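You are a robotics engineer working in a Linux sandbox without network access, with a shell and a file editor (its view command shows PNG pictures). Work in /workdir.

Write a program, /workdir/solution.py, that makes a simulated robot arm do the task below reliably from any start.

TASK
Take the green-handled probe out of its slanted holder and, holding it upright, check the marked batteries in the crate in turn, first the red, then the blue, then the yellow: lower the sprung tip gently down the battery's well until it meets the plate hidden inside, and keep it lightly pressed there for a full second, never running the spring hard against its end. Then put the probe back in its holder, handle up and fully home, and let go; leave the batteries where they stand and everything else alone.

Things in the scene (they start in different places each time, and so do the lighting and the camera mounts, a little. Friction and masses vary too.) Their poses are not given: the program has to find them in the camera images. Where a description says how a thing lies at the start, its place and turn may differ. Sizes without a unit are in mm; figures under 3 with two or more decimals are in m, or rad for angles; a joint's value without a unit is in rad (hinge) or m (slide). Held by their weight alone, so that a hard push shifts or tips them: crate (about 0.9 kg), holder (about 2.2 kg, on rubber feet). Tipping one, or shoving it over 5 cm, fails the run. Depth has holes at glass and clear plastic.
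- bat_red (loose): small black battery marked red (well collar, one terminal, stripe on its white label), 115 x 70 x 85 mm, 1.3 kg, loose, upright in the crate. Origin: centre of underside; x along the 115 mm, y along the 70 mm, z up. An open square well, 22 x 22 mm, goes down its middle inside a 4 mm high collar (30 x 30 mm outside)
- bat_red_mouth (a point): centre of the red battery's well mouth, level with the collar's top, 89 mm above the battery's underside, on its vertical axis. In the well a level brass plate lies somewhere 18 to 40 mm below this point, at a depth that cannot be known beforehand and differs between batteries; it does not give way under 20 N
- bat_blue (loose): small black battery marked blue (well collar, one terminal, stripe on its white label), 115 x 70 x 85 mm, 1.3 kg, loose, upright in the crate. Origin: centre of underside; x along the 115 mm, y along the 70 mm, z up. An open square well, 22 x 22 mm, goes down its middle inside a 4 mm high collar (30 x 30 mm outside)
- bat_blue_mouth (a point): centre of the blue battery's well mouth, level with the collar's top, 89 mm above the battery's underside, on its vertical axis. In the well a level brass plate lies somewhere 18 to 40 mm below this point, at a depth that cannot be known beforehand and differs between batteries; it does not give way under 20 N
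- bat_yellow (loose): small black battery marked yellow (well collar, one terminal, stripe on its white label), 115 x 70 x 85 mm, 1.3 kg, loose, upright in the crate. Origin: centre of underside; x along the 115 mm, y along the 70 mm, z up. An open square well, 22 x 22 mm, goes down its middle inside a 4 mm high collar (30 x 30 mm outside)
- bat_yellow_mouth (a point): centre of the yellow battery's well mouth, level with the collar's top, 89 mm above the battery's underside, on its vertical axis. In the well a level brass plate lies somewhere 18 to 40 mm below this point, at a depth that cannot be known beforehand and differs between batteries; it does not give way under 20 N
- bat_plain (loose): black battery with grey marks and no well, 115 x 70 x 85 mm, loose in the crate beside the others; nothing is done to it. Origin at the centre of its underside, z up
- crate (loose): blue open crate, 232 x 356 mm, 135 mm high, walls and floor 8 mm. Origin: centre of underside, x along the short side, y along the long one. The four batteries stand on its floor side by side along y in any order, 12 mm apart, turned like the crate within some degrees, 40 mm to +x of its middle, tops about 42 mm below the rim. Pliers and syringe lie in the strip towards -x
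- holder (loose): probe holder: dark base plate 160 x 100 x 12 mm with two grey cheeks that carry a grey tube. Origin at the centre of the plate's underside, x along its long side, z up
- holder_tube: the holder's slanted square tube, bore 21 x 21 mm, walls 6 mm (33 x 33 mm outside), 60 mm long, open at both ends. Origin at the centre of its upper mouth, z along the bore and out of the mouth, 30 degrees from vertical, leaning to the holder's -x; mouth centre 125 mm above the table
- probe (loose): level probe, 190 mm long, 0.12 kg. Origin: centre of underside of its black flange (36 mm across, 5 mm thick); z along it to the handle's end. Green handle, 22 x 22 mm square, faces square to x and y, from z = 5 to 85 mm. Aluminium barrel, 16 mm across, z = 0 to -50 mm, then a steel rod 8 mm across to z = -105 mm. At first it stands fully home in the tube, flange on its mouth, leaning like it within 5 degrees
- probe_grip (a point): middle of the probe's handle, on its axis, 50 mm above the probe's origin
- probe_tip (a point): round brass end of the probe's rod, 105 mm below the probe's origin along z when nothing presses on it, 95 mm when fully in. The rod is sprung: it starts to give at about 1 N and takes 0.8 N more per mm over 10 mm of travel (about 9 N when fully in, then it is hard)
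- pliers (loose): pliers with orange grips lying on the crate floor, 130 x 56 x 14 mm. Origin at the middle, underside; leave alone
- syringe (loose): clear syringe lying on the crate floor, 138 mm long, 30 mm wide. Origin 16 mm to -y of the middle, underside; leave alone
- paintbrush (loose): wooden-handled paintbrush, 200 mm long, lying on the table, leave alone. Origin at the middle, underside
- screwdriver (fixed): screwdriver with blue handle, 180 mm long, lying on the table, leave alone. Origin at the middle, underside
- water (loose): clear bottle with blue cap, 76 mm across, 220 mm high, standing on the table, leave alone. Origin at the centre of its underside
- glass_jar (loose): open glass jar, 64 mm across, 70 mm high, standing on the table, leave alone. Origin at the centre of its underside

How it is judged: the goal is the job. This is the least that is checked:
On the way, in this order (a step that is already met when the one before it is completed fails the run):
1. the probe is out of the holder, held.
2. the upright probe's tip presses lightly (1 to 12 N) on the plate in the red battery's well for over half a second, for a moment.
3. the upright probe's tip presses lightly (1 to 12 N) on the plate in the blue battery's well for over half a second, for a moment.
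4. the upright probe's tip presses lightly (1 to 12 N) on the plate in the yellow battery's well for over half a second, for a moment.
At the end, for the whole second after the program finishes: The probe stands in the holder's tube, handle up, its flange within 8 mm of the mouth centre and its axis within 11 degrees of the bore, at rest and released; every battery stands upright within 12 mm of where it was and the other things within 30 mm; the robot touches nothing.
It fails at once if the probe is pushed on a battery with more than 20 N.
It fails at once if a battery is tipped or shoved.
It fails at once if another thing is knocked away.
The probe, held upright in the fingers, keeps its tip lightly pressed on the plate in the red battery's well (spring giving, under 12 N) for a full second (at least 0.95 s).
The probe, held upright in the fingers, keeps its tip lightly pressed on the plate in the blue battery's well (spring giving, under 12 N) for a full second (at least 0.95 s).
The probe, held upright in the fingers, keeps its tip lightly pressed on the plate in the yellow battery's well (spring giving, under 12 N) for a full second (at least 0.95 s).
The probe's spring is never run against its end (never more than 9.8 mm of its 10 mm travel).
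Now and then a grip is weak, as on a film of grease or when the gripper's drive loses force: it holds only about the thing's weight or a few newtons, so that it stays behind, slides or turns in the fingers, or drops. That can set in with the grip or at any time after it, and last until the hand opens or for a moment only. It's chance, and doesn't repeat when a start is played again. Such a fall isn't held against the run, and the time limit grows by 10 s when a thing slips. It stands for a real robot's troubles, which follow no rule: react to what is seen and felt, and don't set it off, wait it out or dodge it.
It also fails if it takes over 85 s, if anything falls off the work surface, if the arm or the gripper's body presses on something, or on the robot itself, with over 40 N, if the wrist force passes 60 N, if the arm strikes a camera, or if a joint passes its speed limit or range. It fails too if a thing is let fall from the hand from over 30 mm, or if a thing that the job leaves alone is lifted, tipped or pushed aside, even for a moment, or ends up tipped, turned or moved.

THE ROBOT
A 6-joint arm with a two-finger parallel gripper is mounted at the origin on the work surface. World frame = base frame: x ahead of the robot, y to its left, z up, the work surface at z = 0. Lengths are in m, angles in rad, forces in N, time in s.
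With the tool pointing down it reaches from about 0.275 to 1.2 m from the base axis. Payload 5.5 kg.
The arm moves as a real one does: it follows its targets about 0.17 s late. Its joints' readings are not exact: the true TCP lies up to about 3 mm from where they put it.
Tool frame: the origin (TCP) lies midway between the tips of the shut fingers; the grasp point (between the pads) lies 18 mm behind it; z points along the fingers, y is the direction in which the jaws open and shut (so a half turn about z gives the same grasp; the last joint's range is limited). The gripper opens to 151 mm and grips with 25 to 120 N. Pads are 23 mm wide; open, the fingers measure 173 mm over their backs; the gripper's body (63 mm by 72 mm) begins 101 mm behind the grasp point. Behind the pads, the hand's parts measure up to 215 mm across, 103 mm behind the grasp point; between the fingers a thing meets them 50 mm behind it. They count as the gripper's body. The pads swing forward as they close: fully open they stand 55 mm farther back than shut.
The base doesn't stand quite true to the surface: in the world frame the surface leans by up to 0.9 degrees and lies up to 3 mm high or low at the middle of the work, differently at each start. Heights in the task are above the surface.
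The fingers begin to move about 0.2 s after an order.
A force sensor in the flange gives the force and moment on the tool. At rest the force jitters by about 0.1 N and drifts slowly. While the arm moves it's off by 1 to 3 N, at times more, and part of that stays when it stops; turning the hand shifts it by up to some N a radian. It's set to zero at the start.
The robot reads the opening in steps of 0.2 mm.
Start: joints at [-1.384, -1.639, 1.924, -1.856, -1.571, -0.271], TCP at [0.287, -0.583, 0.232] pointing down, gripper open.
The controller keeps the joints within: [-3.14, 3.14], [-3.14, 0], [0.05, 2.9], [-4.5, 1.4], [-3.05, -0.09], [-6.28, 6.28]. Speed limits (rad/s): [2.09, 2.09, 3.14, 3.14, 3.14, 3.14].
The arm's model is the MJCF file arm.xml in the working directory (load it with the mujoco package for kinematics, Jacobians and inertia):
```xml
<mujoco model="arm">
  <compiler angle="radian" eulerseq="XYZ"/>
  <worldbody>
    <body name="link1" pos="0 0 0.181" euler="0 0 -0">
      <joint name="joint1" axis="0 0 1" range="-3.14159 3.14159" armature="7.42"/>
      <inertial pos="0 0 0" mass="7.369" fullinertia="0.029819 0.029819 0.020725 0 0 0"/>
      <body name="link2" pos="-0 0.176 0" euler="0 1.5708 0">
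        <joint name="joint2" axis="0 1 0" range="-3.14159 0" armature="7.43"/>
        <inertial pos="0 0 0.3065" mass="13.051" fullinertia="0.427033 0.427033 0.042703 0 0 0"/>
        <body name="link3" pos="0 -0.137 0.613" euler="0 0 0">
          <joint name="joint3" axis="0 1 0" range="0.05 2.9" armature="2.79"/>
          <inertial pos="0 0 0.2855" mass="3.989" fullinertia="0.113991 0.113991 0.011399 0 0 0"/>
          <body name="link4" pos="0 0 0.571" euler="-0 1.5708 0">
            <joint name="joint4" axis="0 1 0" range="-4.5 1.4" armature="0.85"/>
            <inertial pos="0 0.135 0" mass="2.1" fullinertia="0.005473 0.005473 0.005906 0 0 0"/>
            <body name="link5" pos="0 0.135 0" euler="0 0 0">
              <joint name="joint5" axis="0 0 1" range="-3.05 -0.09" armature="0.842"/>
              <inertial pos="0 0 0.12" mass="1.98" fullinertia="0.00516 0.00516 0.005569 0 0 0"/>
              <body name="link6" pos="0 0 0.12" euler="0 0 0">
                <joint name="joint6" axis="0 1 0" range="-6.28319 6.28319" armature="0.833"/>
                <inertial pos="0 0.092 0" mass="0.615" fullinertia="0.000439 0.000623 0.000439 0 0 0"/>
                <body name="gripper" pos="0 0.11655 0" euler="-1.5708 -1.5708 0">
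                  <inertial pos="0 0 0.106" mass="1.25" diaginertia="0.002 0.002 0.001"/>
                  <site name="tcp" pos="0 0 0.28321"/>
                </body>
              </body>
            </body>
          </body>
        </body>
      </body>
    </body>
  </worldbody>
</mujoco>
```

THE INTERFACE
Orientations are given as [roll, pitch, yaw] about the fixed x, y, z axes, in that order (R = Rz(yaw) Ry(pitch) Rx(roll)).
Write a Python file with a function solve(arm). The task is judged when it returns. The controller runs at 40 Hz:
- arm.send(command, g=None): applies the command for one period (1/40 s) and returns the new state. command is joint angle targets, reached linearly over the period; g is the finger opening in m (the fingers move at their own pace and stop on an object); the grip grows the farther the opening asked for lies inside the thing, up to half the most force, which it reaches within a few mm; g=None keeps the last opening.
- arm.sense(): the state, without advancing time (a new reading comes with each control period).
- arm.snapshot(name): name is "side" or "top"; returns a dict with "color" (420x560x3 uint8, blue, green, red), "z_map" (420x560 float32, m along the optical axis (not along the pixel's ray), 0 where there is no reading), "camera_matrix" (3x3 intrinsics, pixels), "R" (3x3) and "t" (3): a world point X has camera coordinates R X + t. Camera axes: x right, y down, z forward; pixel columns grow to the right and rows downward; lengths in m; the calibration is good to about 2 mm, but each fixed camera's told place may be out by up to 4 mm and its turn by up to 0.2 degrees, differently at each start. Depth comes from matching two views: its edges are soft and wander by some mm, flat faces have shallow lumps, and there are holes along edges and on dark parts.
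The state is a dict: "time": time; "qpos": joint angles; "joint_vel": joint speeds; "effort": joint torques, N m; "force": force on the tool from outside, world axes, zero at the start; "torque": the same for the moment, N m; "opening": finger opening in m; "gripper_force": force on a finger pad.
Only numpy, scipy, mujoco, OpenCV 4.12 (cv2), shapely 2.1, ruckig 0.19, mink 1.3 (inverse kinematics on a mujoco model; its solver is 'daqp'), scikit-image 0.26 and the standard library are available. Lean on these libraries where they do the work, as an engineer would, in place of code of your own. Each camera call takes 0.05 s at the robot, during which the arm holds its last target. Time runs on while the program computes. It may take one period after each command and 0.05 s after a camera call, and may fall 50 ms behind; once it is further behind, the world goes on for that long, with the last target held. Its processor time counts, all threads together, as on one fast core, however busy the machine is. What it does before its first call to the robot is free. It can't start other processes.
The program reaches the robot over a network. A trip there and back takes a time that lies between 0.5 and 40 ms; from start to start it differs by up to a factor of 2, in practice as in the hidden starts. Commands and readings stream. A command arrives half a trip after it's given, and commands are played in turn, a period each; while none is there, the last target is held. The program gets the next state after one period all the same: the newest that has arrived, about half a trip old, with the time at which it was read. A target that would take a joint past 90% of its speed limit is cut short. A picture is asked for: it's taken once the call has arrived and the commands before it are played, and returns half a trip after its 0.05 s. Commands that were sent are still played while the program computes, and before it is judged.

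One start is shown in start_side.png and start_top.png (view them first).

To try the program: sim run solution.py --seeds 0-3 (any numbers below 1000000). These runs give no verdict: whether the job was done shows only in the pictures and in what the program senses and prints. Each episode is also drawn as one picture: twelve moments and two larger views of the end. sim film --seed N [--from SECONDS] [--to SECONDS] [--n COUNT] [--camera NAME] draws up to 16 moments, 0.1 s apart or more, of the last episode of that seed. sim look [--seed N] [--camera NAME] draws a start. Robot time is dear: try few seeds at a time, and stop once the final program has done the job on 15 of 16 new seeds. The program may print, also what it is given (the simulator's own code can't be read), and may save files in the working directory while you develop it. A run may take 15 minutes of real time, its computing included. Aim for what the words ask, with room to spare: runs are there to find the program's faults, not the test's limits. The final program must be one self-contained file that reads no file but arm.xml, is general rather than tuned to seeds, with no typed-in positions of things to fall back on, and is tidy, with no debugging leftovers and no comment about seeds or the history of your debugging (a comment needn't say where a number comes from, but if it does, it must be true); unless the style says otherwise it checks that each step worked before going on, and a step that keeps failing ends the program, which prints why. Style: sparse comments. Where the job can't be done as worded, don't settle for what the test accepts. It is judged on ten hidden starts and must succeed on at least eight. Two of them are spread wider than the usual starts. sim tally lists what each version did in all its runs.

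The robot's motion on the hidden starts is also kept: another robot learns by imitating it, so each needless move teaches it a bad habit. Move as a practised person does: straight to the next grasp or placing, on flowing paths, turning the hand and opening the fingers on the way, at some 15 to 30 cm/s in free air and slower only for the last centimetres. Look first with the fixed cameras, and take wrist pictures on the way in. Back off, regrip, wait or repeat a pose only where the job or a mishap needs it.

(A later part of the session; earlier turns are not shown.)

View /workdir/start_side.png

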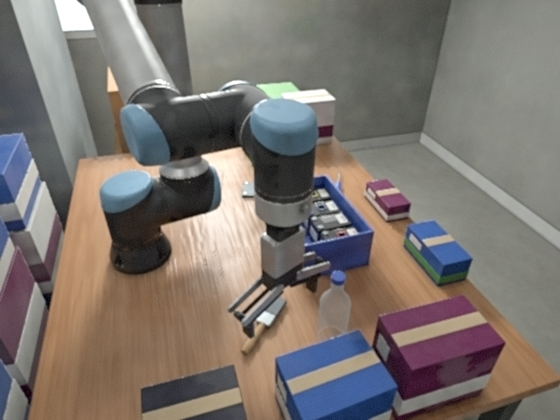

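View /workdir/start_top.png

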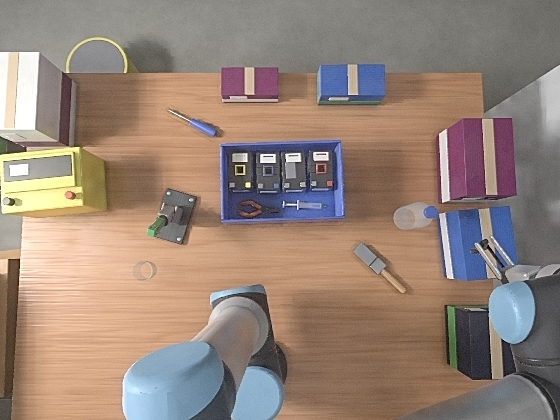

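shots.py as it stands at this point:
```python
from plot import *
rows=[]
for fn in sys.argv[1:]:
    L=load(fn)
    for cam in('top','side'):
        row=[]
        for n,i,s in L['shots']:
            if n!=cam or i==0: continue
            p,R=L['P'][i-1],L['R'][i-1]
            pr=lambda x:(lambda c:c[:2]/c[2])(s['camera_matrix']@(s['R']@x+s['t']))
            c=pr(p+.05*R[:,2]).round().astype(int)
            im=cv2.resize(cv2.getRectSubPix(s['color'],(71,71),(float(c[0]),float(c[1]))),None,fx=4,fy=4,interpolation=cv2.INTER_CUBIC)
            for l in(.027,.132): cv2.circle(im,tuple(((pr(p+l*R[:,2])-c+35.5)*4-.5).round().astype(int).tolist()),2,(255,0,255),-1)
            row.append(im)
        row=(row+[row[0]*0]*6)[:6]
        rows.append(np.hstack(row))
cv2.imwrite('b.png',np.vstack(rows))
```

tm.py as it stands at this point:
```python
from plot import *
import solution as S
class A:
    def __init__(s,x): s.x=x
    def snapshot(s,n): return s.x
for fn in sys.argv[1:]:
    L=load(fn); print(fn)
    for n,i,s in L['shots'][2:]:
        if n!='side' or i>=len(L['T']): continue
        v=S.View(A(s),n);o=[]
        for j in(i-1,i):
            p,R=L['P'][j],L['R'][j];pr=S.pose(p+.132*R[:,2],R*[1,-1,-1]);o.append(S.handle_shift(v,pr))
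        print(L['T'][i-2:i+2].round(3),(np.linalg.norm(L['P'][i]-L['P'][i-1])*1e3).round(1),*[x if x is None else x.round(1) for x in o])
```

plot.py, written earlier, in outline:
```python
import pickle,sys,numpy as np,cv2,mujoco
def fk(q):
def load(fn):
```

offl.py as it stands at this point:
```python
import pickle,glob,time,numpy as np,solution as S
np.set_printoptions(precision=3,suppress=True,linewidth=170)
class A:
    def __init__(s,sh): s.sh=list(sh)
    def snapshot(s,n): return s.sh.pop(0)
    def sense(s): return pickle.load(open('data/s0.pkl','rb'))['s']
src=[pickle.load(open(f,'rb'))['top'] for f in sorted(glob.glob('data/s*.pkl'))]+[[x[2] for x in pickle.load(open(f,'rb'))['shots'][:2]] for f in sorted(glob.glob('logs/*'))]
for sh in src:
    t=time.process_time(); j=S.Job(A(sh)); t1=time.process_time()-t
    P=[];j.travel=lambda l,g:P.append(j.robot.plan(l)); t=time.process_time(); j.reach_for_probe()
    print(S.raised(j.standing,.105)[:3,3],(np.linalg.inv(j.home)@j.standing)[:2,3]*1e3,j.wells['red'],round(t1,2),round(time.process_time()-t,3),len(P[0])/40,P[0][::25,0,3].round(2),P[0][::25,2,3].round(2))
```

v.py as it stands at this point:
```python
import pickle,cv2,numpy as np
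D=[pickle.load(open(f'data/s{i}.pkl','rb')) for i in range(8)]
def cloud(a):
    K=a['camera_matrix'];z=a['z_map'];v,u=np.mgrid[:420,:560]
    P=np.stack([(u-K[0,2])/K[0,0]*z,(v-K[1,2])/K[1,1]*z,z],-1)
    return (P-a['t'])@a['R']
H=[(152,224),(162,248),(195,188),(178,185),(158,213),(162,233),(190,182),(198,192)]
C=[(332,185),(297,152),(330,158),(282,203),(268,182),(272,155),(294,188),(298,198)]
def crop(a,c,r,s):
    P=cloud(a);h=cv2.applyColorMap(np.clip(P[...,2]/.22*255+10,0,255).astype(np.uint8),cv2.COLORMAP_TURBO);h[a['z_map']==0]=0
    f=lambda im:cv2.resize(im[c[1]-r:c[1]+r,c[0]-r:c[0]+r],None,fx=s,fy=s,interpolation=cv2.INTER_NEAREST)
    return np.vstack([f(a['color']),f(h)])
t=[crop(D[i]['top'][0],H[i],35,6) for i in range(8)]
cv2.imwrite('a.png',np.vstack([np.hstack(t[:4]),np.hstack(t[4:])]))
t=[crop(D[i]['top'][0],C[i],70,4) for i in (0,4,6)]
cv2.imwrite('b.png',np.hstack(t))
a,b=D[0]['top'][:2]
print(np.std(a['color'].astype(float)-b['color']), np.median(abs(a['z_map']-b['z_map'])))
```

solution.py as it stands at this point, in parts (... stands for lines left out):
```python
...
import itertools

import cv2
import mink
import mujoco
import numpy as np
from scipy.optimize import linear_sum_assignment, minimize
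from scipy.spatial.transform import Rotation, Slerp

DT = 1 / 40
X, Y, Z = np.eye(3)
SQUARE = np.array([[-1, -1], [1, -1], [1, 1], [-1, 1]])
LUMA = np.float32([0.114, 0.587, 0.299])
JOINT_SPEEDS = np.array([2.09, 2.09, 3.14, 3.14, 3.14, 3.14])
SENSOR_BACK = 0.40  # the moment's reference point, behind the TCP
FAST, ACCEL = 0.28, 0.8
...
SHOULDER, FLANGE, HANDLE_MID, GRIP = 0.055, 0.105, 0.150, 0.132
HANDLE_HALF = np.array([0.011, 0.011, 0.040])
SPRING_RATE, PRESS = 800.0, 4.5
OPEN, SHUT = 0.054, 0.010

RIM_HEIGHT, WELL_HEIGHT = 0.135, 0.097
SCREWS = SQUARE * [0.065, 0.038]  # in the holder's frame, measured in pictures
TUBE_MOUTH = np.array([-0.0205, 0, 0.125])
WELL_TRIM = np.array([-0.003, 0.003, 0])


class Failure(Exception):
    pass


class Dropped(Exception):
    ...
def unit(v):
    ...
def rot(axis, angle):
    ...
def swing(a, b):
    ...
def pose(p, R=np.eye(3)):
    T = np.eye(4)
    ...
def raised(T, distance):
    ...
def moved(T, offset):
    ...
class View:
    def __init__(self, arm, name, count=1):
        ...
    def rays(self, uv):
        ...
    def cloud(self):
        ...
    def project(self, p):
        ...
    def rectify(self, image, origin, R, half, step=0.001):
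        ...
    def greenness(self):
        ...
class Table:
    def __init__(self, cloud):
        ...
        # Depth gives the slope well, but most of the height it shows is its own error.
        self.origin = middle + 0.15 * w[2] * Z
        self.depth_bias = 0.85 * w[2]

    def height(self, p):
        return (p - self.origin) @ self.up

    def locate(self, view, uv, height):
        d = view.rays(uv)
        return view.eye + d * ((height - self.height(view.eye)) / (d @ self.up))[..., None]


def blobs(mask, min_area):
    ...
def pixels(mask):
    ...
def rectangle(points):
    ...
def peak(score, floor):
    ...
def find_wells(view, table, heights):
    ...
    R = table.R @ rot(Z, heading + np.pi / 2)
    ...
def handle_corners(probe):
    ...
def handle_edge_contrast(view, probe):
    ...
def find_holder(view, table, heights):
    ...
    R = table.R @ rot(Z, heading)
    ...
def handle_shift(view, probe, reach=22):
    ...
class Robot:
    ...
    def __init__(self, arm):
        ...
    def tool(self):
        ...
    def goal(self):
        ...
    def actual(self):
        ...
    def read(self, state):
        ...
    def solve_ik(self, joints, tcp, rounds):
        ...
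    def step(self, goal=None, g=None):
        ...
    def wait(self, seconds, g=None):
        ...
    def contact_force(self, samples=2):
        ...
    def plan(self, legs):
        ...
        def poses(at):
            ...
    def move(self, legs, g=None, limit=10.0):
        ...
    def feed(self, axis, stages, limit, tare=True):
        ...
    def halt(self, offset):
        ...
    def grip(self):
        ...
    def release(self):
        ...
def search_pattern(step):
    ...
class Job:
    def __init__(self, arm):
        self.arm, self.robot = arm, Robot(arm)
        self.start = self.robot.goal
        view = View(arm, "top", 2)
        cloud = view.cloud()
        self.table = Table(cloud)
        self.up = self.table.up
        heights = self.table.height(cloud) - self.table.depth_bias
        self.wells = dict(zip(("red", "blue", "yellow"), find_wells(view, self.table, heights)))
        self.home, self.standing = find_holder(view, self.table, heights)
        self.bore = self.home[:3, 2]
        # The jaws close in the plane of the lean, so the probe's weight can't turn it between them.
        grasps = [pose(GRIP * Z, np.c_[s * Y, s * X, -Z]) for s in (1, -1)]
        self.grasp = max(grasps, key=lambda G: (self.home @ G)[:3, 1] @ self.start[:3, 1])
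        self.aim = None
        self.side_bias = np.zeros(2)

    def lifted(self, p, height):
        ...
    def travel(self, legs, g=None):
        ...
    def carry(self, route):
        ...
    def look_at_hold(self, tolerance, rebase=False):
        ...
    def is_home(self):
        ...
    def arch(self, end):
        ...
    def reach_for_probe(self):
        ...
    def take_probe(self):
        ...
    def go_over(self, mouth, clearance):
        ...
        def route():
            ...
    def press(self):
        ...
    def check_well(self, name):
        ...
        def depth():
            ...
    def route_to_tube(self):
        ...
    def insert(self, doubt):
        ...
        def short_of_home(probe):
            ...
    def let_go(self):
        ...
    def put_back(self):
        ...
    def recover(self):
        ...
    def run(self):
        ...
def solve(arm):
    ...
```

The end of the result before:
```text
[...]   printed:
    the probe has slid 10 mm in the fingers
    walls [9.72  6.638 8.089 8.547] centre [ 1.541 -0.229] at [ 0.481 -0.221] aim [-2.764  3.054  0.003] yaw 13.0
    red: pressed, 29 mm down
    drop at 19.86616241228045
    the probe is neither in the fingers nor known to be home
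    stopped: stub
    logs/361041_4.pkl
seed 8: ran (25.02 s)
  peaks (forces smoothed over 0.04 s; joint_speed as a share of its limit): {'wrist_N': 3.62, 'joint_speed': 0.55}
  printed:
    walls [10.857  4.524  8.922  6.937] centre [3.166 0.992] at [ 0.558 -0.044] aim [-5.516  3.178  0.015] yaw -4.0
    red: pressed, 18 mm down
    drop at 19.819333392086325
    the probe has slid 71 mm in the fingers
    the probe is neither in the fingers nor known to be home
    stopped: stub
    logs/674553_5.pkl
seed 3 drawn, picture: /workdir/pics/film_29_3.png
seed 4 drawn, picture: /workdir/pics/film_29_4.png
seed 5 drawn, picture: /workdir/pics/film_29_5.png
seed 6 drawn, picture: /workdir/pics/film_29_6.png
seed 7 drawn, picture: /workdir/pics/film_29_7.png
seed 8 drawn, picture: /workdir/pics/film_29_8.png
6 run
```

```bash
cd /workdir; python plot.py logs/340679_3.pkl 20 40; cp a.png c.png; python plot.py logs/304970_2.pkl 20 40; python shots.py logs/340679_3.pkl logs/304970_2.pkl logs/361041_4.pkl; python tm.py logs/361041_4.pkl logs/340679_3.pkl logs/304970_2.pkl logs/557581_1.pkl
```

View /workdir/c.png

View /workdir/a.png

View /workdir/b.png

```text
logs/361041_4.pkl
[5.642 5.667 5.783 5.808] 0.1 [-1.3 -1.7] [-1.3 -1.7]
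[6.858 6.883 7.    7.025] 8.8 [-1.3 -2. ] [ 0.  -0.3]
[9.375 9.4   9.517 9.542] 8.3 [1. 1.] [ 1.3 -1.7]
logs/340679_3.pkl
[6.217 6.242 6.358 6.383] 0.2 [-1.3 -1. ] [-1.3 -1. ]
[7.433 7.458 7.575 7.6  ] 8.9 [-1.7 -1.3] [-0.3  0.7]
[9.35  9.375 9.492 9.517] 8.3 [0.  0.3] [ 0. -2.]
[21.317 21.342 21.467 21.492] 7.2 [0.  0.7] [ 0.  -1.3]
[22.917 22.942 23.067 23.092] 0.9 [-0.3  5.7] [-0.3  5.7]
[25.667 25.692 25.808 25.833] 6.1 [-0.3  5.7] [-0.3  4.3]
[32.133 32.158 32.275 32.3  ] 7.7 [1.3 5. ] [0. 3.]
logs/304970_2.pkl
[6.    6.025 6.133 6.158] 0.6 [0.7 1.3] [0.7 1.3]
[7.208 7.233 7.342 7.367] 8.0 [0.7 1.7] [2.  3.7]
[ 9.842  9.867  9.975 10.   ] 6.8 [1.  3.3] [1.3 1.3]
[21.75  21.775 21.883 21.908] 6.4 [1. 2.] [1.3 0.3]
[23.183 23.208 23.317 23.342] 0.7 [1.  4.7] [1.  4.7]
[25.767 25.792 25.9   25.925] 6.4 [0.7 7. ] [1.  4.7]
[31.725 31.75  31.858 31.883] 6.7 [4.7 6. ] [3.7 4.3]
[33.533 33.558 33.667 33.692] 1.0 [4.  4.7] [4.  4.3]
[34.442 34.467 34.575 34.6  ] 0.9 [4.  4.3] [4.  4.3]
[35.425 35.45  35.558 35.583] 0.9 [4.  4.3] [4.  4.3]
logs/557581_1.pkl
[5.717 5.742 5.858 5.883] 0.6 [ 1.3 -0.3] [ 1.3 -0.3]
[6.933 6.958 7.075 7.1  ] 8.9 [ 0.3 -1. ] [1.7 1. ]
[9.    9.025 9.142 9.167] 8.7 [1.3 1. ] [ 1.3 -1.3]
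[20.042 20.067 20.192 20.217] 6.6 [1.  2.7] [1.  0.3]
[25.142 25.167 25.292 25.317] 7.2 [0.7 0.7] [ 0.7 -1. ]
[31.492 31.517 31.633 31.658] 6.9 [1.7 1. ] [ 1.  -0.7]
Traceback (most recent call last):
  File "/workdir/shots.py", line 15, in <module>
    row=(row+[row[0]*0]*6)[:6]
              ~~~^^^
IndexError: list index out of range
```

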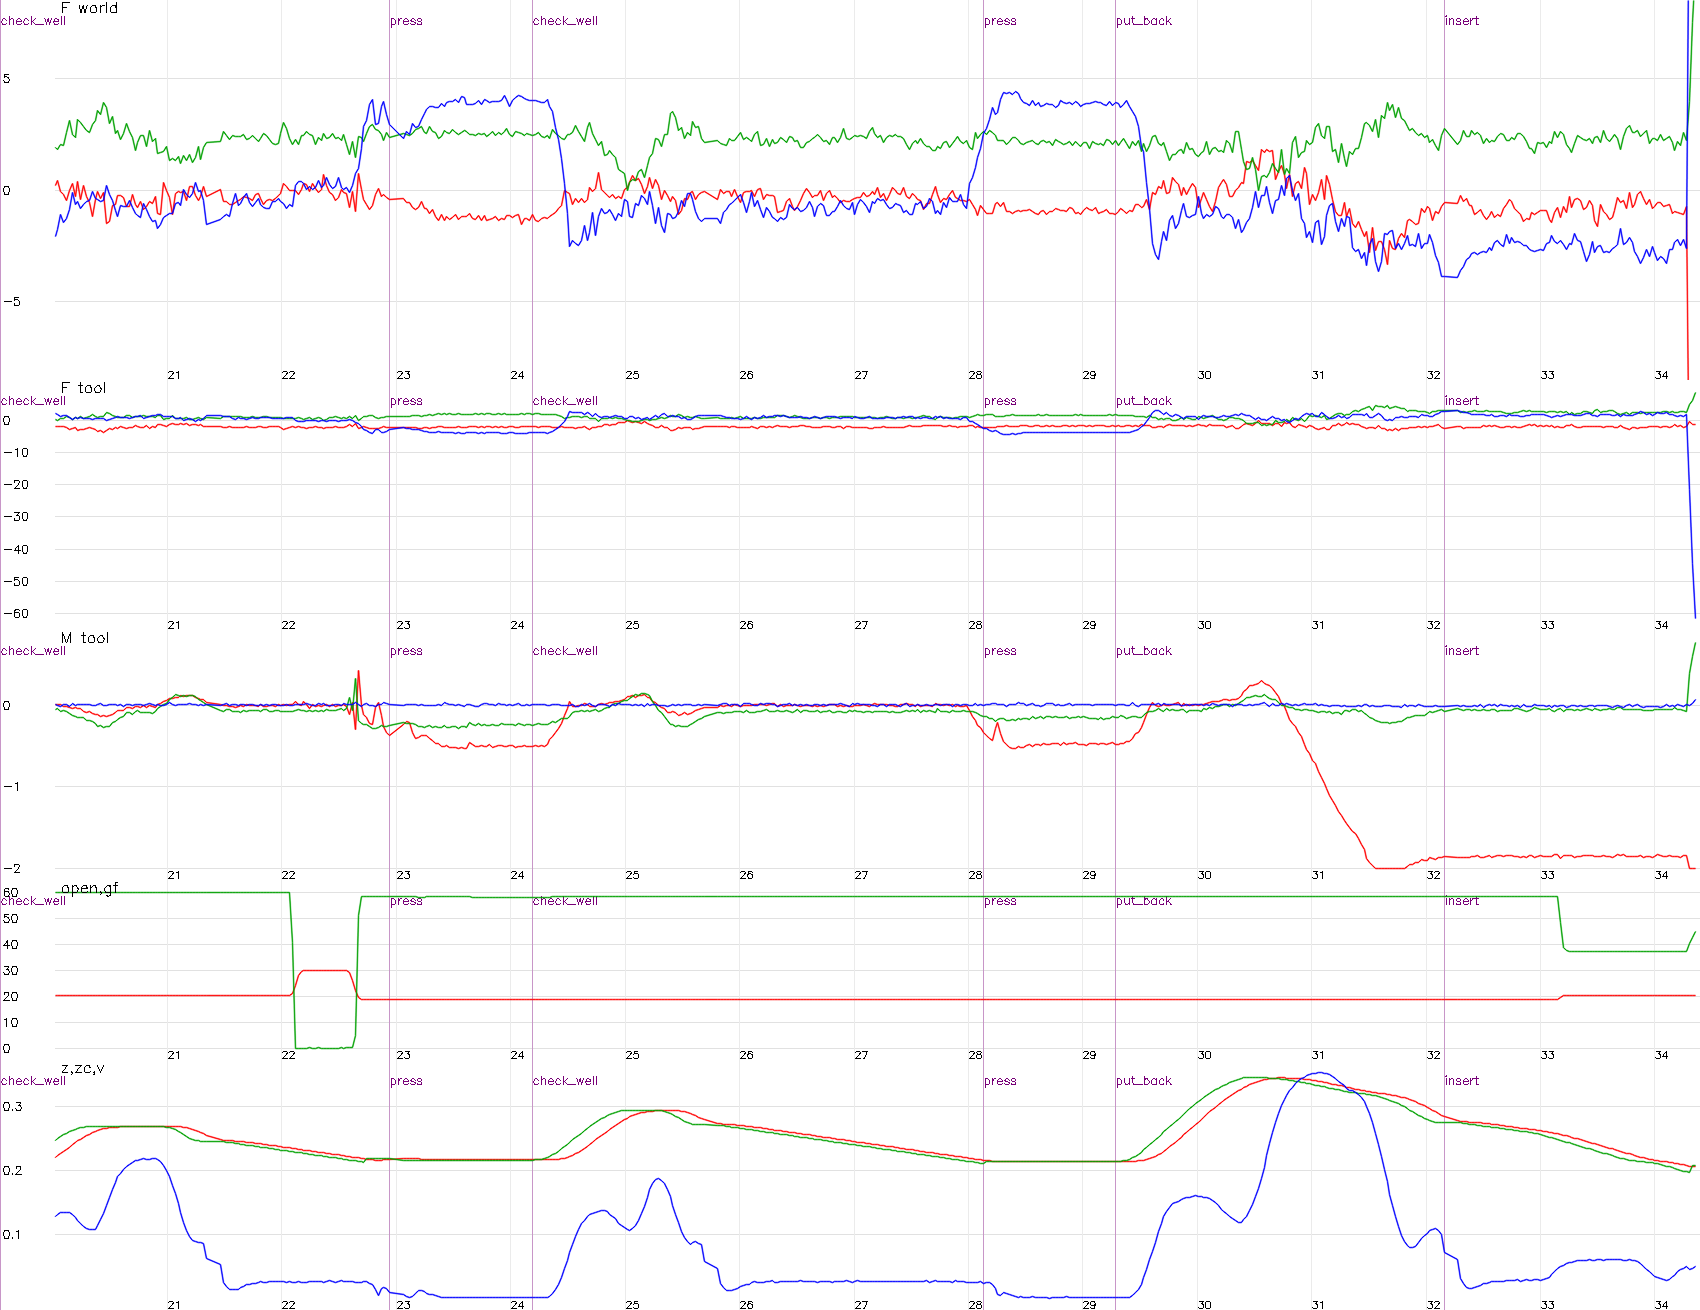

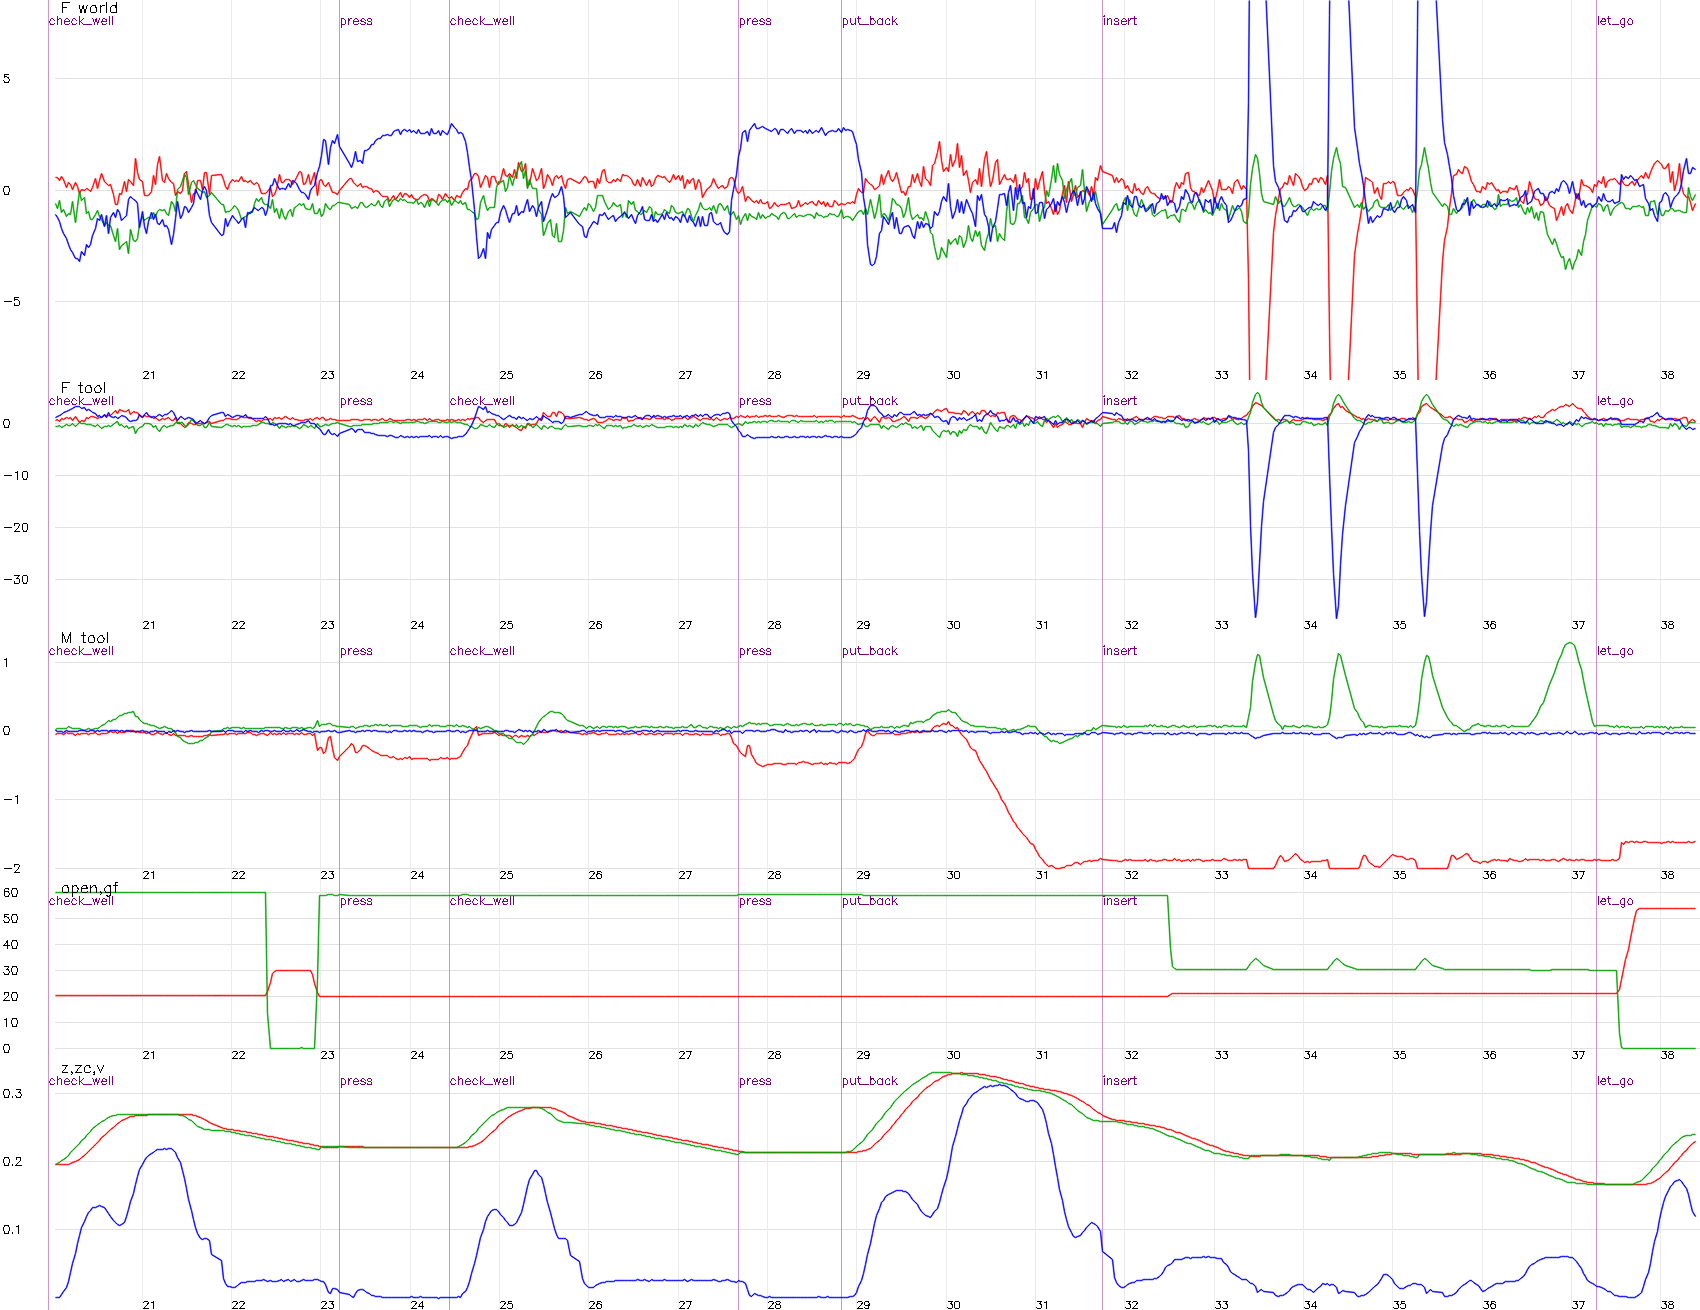

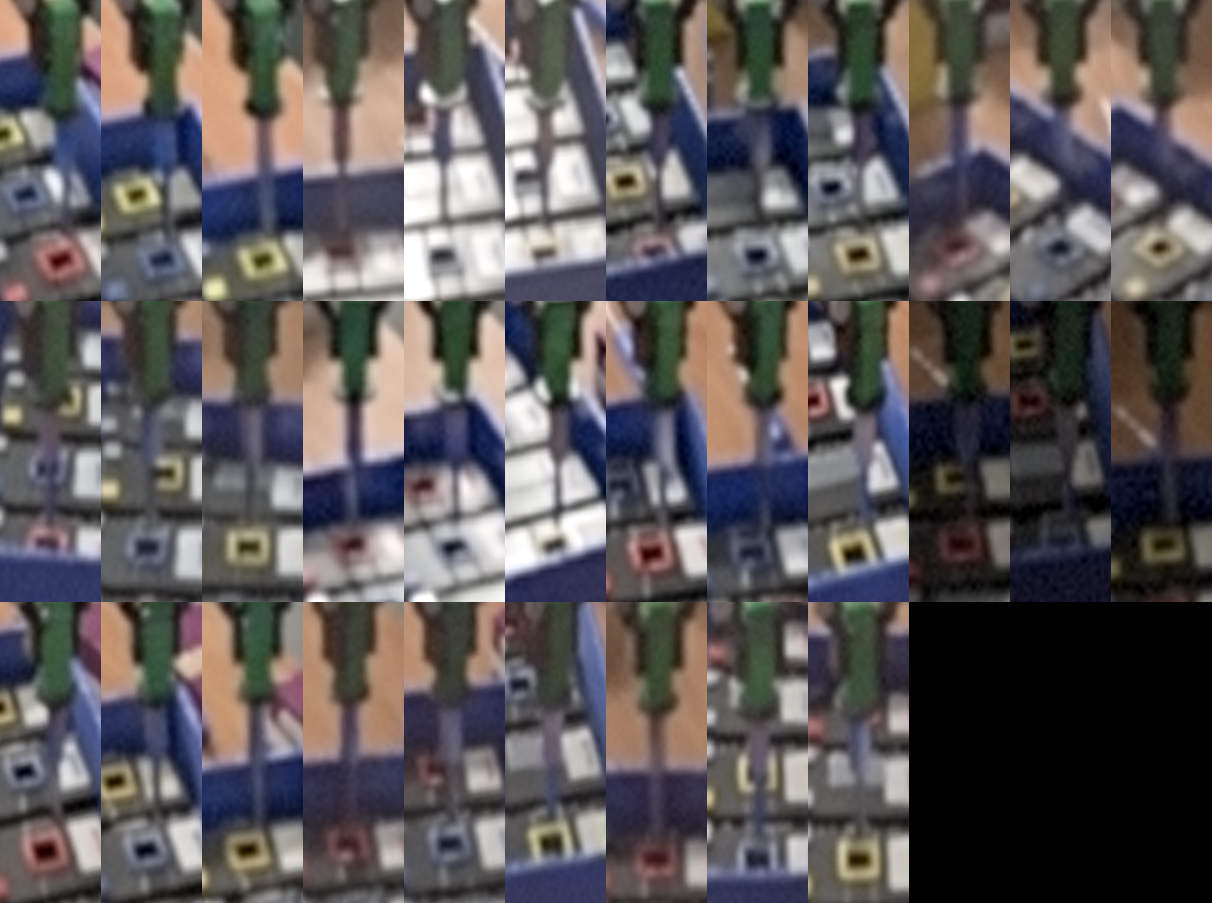

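```bash
cd /workdir; cat > tm2.py <<'E'
from plot import *
import solution as S,glob
class A:
    def __init__(s,x): s.x=x
    def snapshot(s,n): return s.x
for lead in(0,.03,.045,.06):
  print(lead)
  for fn in ['old/'+f for f in('455327_2.pkl','261147_1.pkl','565235_0.pkl')]+sorted(glob.glob('logs/*')):
    L=load(fn);o=[];b=None
    for n,i,s in L['shots'][2:][:6 if 'old' in fn else 3]:
        if n!='side' or i>=len(L['T']): continue
        v=S.View(A(s),n);p,R=fk(L['qpos'][i-1]+lead*L['joint_vel'][i-1]);pr=S.pose(p+.132*R[:,2],R*[1,-1,-1]);sh=S.handle_shift(v,pr)
        if b is None:b=sh
        e=v.project(np.array([S.raised(pr,.15+d)[:3,3] for d in(0,-.01)]));d_=(e[1]-e[0])/.01
        o.append((sh-b)@d_/(d_@d_)*1e3)
    print('  ',np.round(o[1:],1))
E
python tm2.py; cat > fall.py <<'E'
from plot import *
import solution as S
rows=[]
for fn in sys.argv[1:]:
    L=load(fn);t=[s for n,i,s in L['shots'] if n=='top'][-1];s=[s for n,i,s in L['shots'] if n=='side'][-1]
    c=np.mean(L['meta']['wells'],0);row=[]
    for x in(t,s):
        u=x['camera_matrix']@(x['R']@c+x['t']);u=u[:2]/u[2]
        row.append(cv2.resize(cv2.getRectSubPix(x['color'],(140,140),tuple(u.round())),None,fx=4,fy=4,interpolation=cv2.INTER_CUBIC))
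        if x is t:
            z=cv2.getRectSubPix(x['z_map'],(141,141),tuple(u.round()))[:140,:140];h=cv2.applyColorMap(np.clip((np.median(z[z>0])+.1-z)/.3*255,0,255).astype(np.uint8),cv2.COLORMAP_TURBO);h[z==0]=0
            row.append(cv2.resize(h,None,fx=4,fy=4,interpolation=0))
    rows.append(np.hstack(row))
cv2.imwrite('b.png',np.vstack(rows))
E
python fall.py logs/393124_0.pkl logs/361041_4.pkl logs/674553_5.pkl
```

View /workdir/b.png

```text
0
   [-5.8  2.6 -1.7  4.3  0. ]
   [-2.7  2.1 -3.6  1.3 -4.9]
   [-3.4  7.3  1.8  1.9  3.7]
   [1.  6.5]
   [-1.8  4.9]
   [-1.1  8.6]
   [-6.6 -3.8]
   [-4.2  4.6]
   [-1.   2.3]
0.03
   [-1.8  0.4 -2.9  3.2 -1.9]
   [ 0.  -1.4 -5.9  1.3 -6.1]
   [-0.7  3.9 -0.7 -0.6  1. ]
   [5.5 4.3]
   [1.8 2.4]
   [3.9 5.4]
   [-2.2 -6.3]
   [-1.4  1.2]
   [ 1.7 -0.1]
0.045
   [ 0.  -0.7 -2.9  2.2 -1.9]
   [ 1.7 -2.5 -7.1  1.3 -7.3]
   [ 1.   2.8 -1.8 -0.6 -0.7]
   [5.5 2.1]
   [ 1.8 -0.1]
   [5.8 3.2]
   [-0.5 -7.6]
   [0.4 0. ]
   [ 3.5 -1.3]
0.06
   [ 1.8 -1.8 -4.1  0.1 -3.8]
   [ 3.4 -4.8 -8.4  1.3 -8.6]
   [ 2.7  0.6 -2.9 -1.8 -0.7]
   [7.2 1. ]
   [ 4.6 -1.4]
   [5.8 2. ]
   [  1.2 -10.1]
   [ 3.2 -1.2]
   [ 4.5 -3.7]
```

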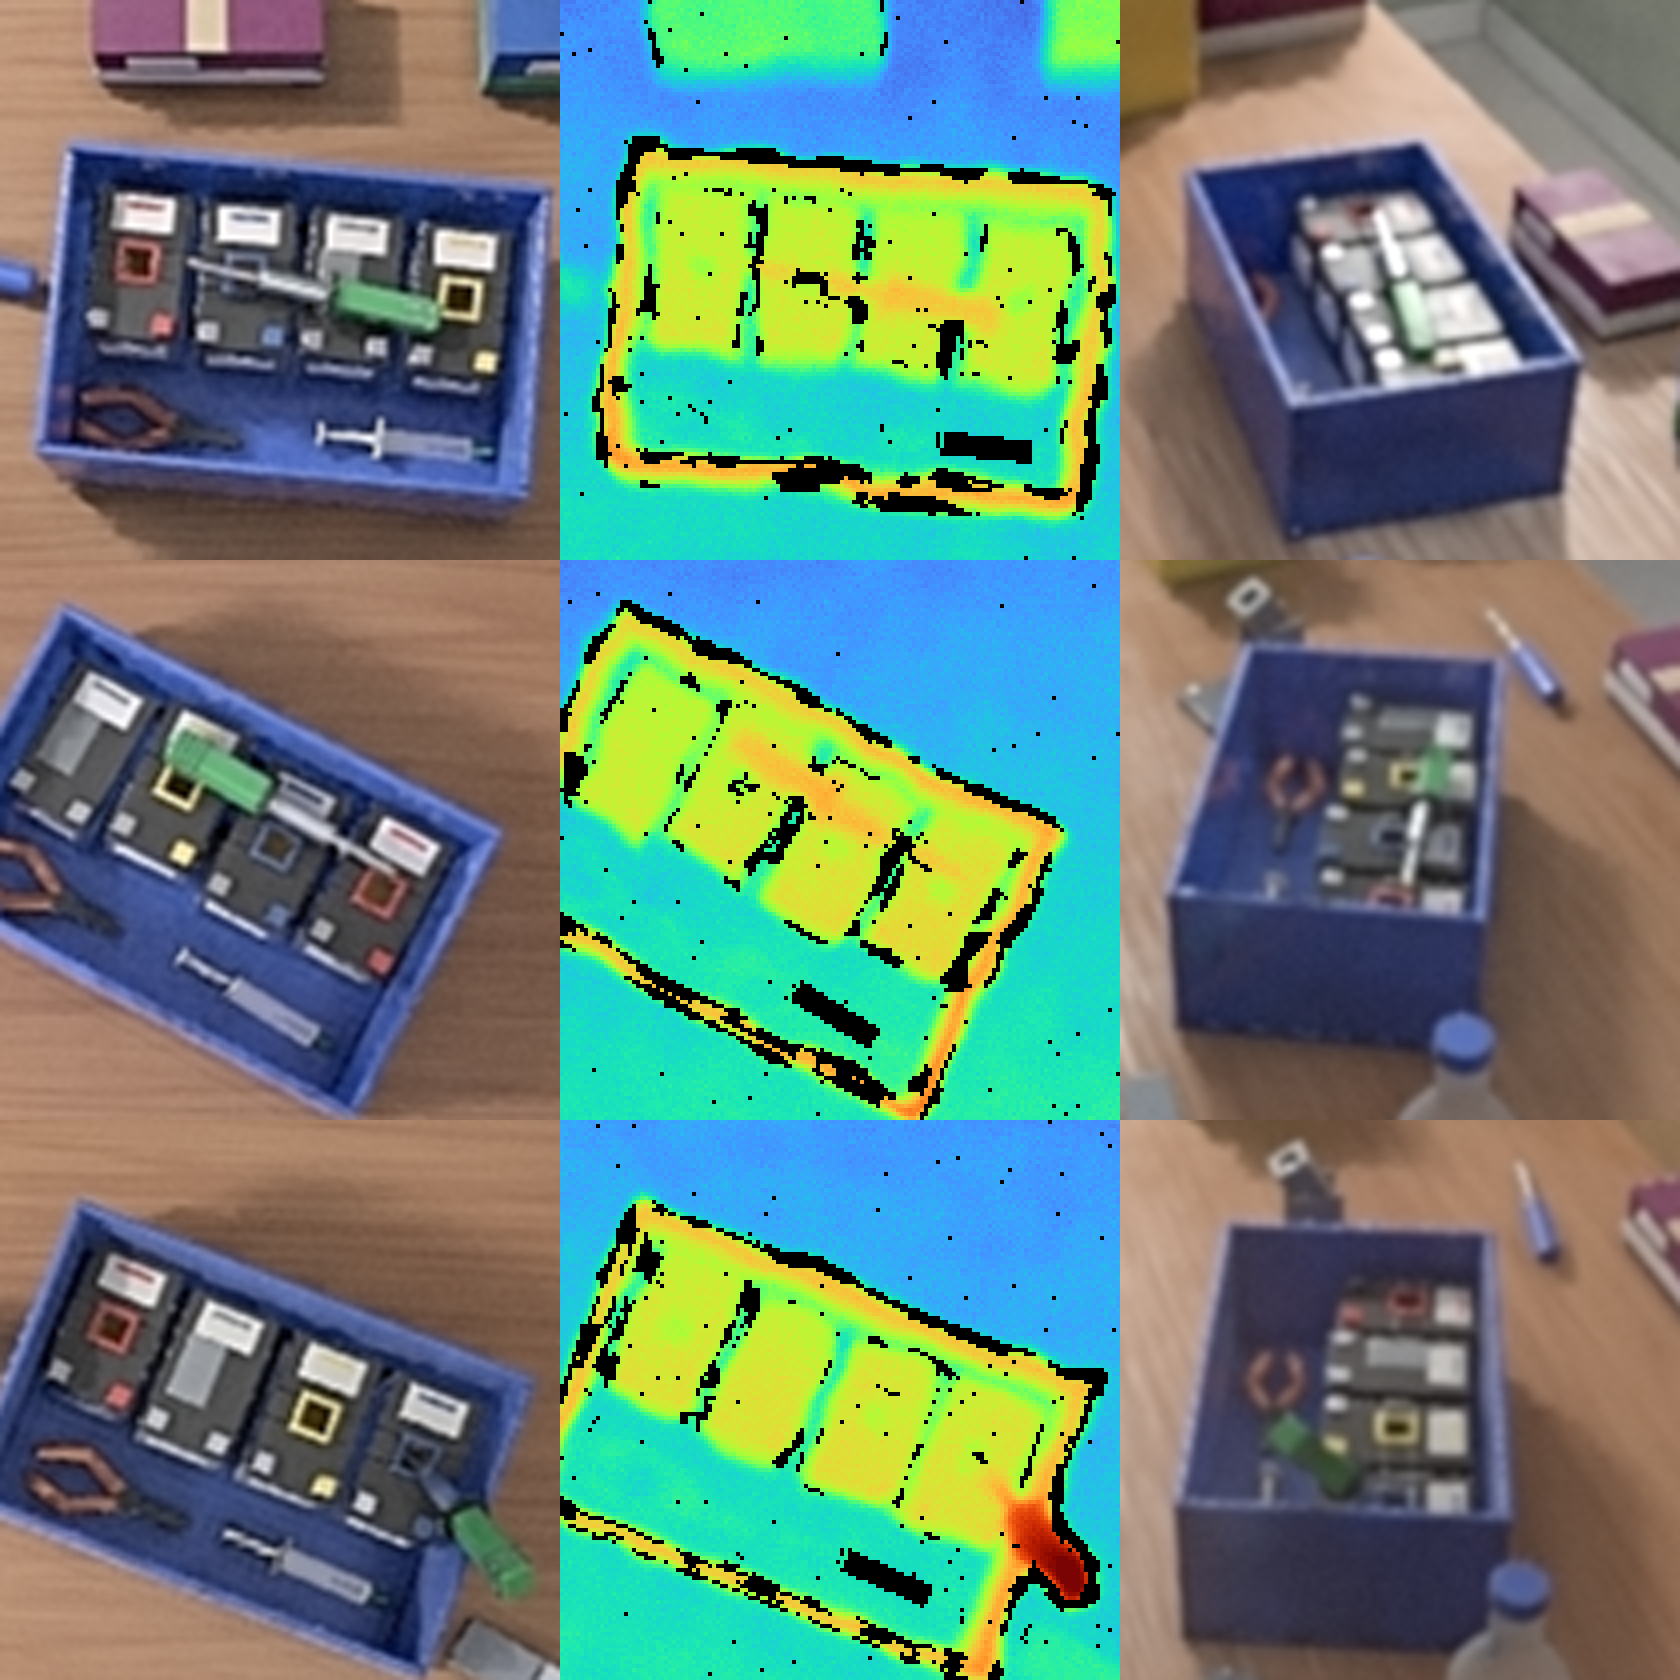

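```bash
cd /workdir; python - <<'E'
s=open('solution.py').read()
s=s.replace("WELL_TRIM = np.array([-0.003, 0.003, 0])","WELL_TRIM = np.array([-0.0023, 0.0032, 0])  # mean aiming error, measured by touching well walls")
s=s.replace('''    def locate(self, view, uv, height):''','''    def cloud(self, view):
        """The view's points, scaled so that the table lies where it should."""
        return view.eye + (view.cloud() - view.eye) * (1 + self.depth_bias / self.height(view.eye))

    def locate(self, view, uv, height):''')
s=s.replace("# FALLEN\n",'''def find_loose_probe(view, before, table, near):
    """The pose of a fallen probe, with its x upwards, or None."""
    cloud, was_green = table.cloud(view), before.greenness() > 0.5
    was_green &= ~(np.linalg.norm(table.cloud(before) - near, axis=2) < 0.08)
    found = [m for m in blobs(view.greenness() > 0.5, 50) if m.sum() < 600 and was_green[m].mean() < 0.4]
    if not found:
        return None
    mask = max(found, key=np.sum)
    uv = pixels(mask)
    middle = uv.mean(0)
    along, across = np.linalg.svd(uv - middle, full_matrices=False)[2] @ (uv - middle).T
    core = (abs(across) < 1.5) & (abs(along) < 0.36 * np.ptp(along)) & (view.depth[mask] > 0)
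    if core.sum() < 12:
        return None
    depths = (cloud[mask][core] - view.eye) @ view.R[2]
    slope, depth = theilslopes(depths, along[core], method="joint")[:2]
    heading = np.linalg.lstsq(np.c_[along, across], uv - middle, rcond=None)[0][0]
    a, b = (view.eye + view.rays(middle + s * heading) * (depth + s * slope) for s in (-5, 5))
    axis, sight = unit(b - a), unit(a + b - 2 * view.eye)
    centre = (a + b) / 2 + sight * HANDLE_HALF[0] / max(np.linalg.norm(np.cross(axis, sight)), 0.6)

    # The barrel is at the end where the picture has changed more.
    change = np.linalg.norm(view.color - before.color, axis=2) + 3000 * np.nan_to_num(
        table.height(cloud) - table.height(table.cloud(before))).clip(0, 0.02)
    shaft = np.linspace(0.05, 0.12, 20)[:, None]
    axis = max(axis, -axis, key=lambda d: cv2.remap(
        np.float32(change), np.float32(view.project(centre - shaft * d))[None], None, cv2.INTER_LINEAR).mean())
    x = unit(table.up - axis * (axis @ table.up))
    return raised(pose(centre, np.c_[x, np.cross(axis, x), axis]), -HANDLE_MID)


def choose_grasp(probe, table, obstacles):
    """The TCP's pose in the probe's frame: nearly upright, and clear of the surroundings."""
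    tilt = np.arccos(probe[:3, 2] @ table.up)

    def cost(option):
        lean, roll, depth, grasp = option
        tcp = probe @ grasp
        x, y, z = ((obstacles - tcp[:3, 3]) @ tcp[:3, :3]).T
        inside = (z < 0.004) & (abs(x) < np.interp(-z, [0.03, 0.05, 0.11, 0.12], [0.017, 0.024, 0.024, 0.04])) & (
            abs(y) < np.interp(-z, [0.025, 0.05], [0.042, 0.066]))
        return inside.sum() + 10 * abs(lean - 0.45) + 20 * abs(roll) - 300 * depth

    options = []
    for lean, roll, depth in itertools.product((0.6, 0.45, 0.25, 0, -0.2), (0, -0.25, 0.25, -0.5, 0.5), (0.005, 0.014)):
        R = rot(Z, roll) @ rot(Y, max(tilt - lean, 0)) @ np.diag([-1, 1, -1])
        options.append((lean, roll, depth, raised(pose(HANDLE_MID * Z, R), depth)))
    return min(options, key=cost)[3]
''')
s=s.replace("from scipy.spatial.transform import Rotation, Slerp\n","from scipy.spatial.transform import Rotation, Slerp\nfrom scipy.stats import theilslopes\n")
s=s.replace('''        view = View(arm, "top", 2)
        cloud = view.cloud()
        self.table = Table(cloud)
        self.up = self.table.up
        heights = self.table.height(cloud) - self.table.depth_bias
''','''        self.first_view = view = View(arm, "top", 2)
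        self.table = Table(view.cloud())
        self.up = self.table.up
        heights = self.table.height(self.table.cloud(view))
''')
open('solution.py','w').write(s)
E
cat > fall2.py <<'E'
from plot import *
import solution as S,glob,copy
np.set_printoptions(precision=1,suppress=True,linewidth=170)
class A:
    def __init__(s,x): s.x=list(x)
    def snapshot(s,n): return s.x.pop(0)
    def sense(s): return pickle.load(open('data/s0.pkl','rb'))['s']
if len(sys.argv)==1:
  for i in range(8):
    j=S.Job(A(pickle.load(open(f'data/s{i}.pkl','rb'))['top']));v=j.first_view
    p=S.find_loose_probe(v,v,j.table,S.raised(j.home,.15)[:3,3])
    if p is None: print(None);continue
    d=np.linalg.inv(S.raised(j.standing,.15))@S.raised(p,.15);print(d[:3,3]*1e3,np.degrees(d[:3,2])*np.sign(d[2,2]))
rows=[]
for fn in sys.argv[1:]:
    L=load(fn);T=[s for n,i,s in L['shots'] if n=='top'];j=S.Job(A(T[:2]));v=S.View(A(T[2:4]),'top',2)
    k=[k for k,x in enumerate(L['shots']) if x[2] is T[2]][0]
    sv=S.View(A([L['shots'][k+2][2] if len(L['shots'])>k+2 and L['shots'][k+2][1]==L['shots'][k][1] else L['shots'][k-1][2]]),'side')
    p=S.find_loose_probe(v,j.first_view,j.table,S.raised(j.home,.15)[:3,3])
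    ob=j.table.cloud(j.first_view).reshape(-1,3);ob=ob[np.linalg.norm(ob-S.raised(p,.15)[:3,3],axis=1)<.2]
    g=p@S.choose_grasp(p,j.table,ob)
    print(fn,S.raised(p,.15)[:3,3]*1e3,'elev',np.degrees(np.arcsin(p[2,2])),'tool',g[:3,2]*100,g[:3,3]*1e3);row=[]
    for w,b in((v,0),(sv,L['meta']['bias'])):
        c=w.project(S.raised(p,.1)[:3,3]).round();im=cv2.resize(cv2.getRectSubPix(w.color,(81,81),tuple(c)),None,fx=5,fy=5,interpolation=cv2.INTER_CUBIC).clip(0,255).astype(np.uint8)
        for l in(0,.055,.11,.19):cv2.circle(im,tuple(((w.project(S.raised(p,l)[:3,3])+b-c+40.5)*5).astype(int).tolist()),3,(255,0,255),-1)
        row.append(im)
    rows.append(np.vstack(row))
if rows:cv2.imwrite('b.png',np.hstack(rows))
E
python fall2.py; python fall2.py logs/393124_0.pkl logs/361041_4.pkl logs/674553_5.pkl
```

View /workdir/b.png

```text
[-0.6 -1.3 -6.1] [-5.7  3.7 56.9]
[-1.9  0.4 -9.9] [-2.9  1.6 57.2]
[ 0.1 -2.3 -1.2] [-13.1   5.4  55.5]
[-0.6  0.1 -3.8] [-2.6  1.9 57.2]
[ -4.8   2.1 -12. ] [ 1.6 -0.3 57.3]
[-0.  -1.6 -5.4] [-3.   2.6 57.2]
[-0.4 -0.9  3.9] [-5.4 -0.3 57. ]
[ 1.5 -0.7  1.9] [-11.3   2.9  56.1]
logs/393124_0.pkl [ 634.5 -114.5  103.2] elev -3.2664387617842063 tool [  9.8  43.6 -89.5] [ 635.  -112.4   98.8]
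logs/361041_4.pkl [ 566.4 -103.2  107.7] elev -9.59520642053529 tool [   0.9    1.1 -100. ] [ 566.5 -103.1  102.7]
logs/674553_5.pkl [ 402.7 -306.8  189.5] elev 47.55528528458915 tool [ 38.6  18.9 -90.3] [ 408.1 -304.1  176.9]
```

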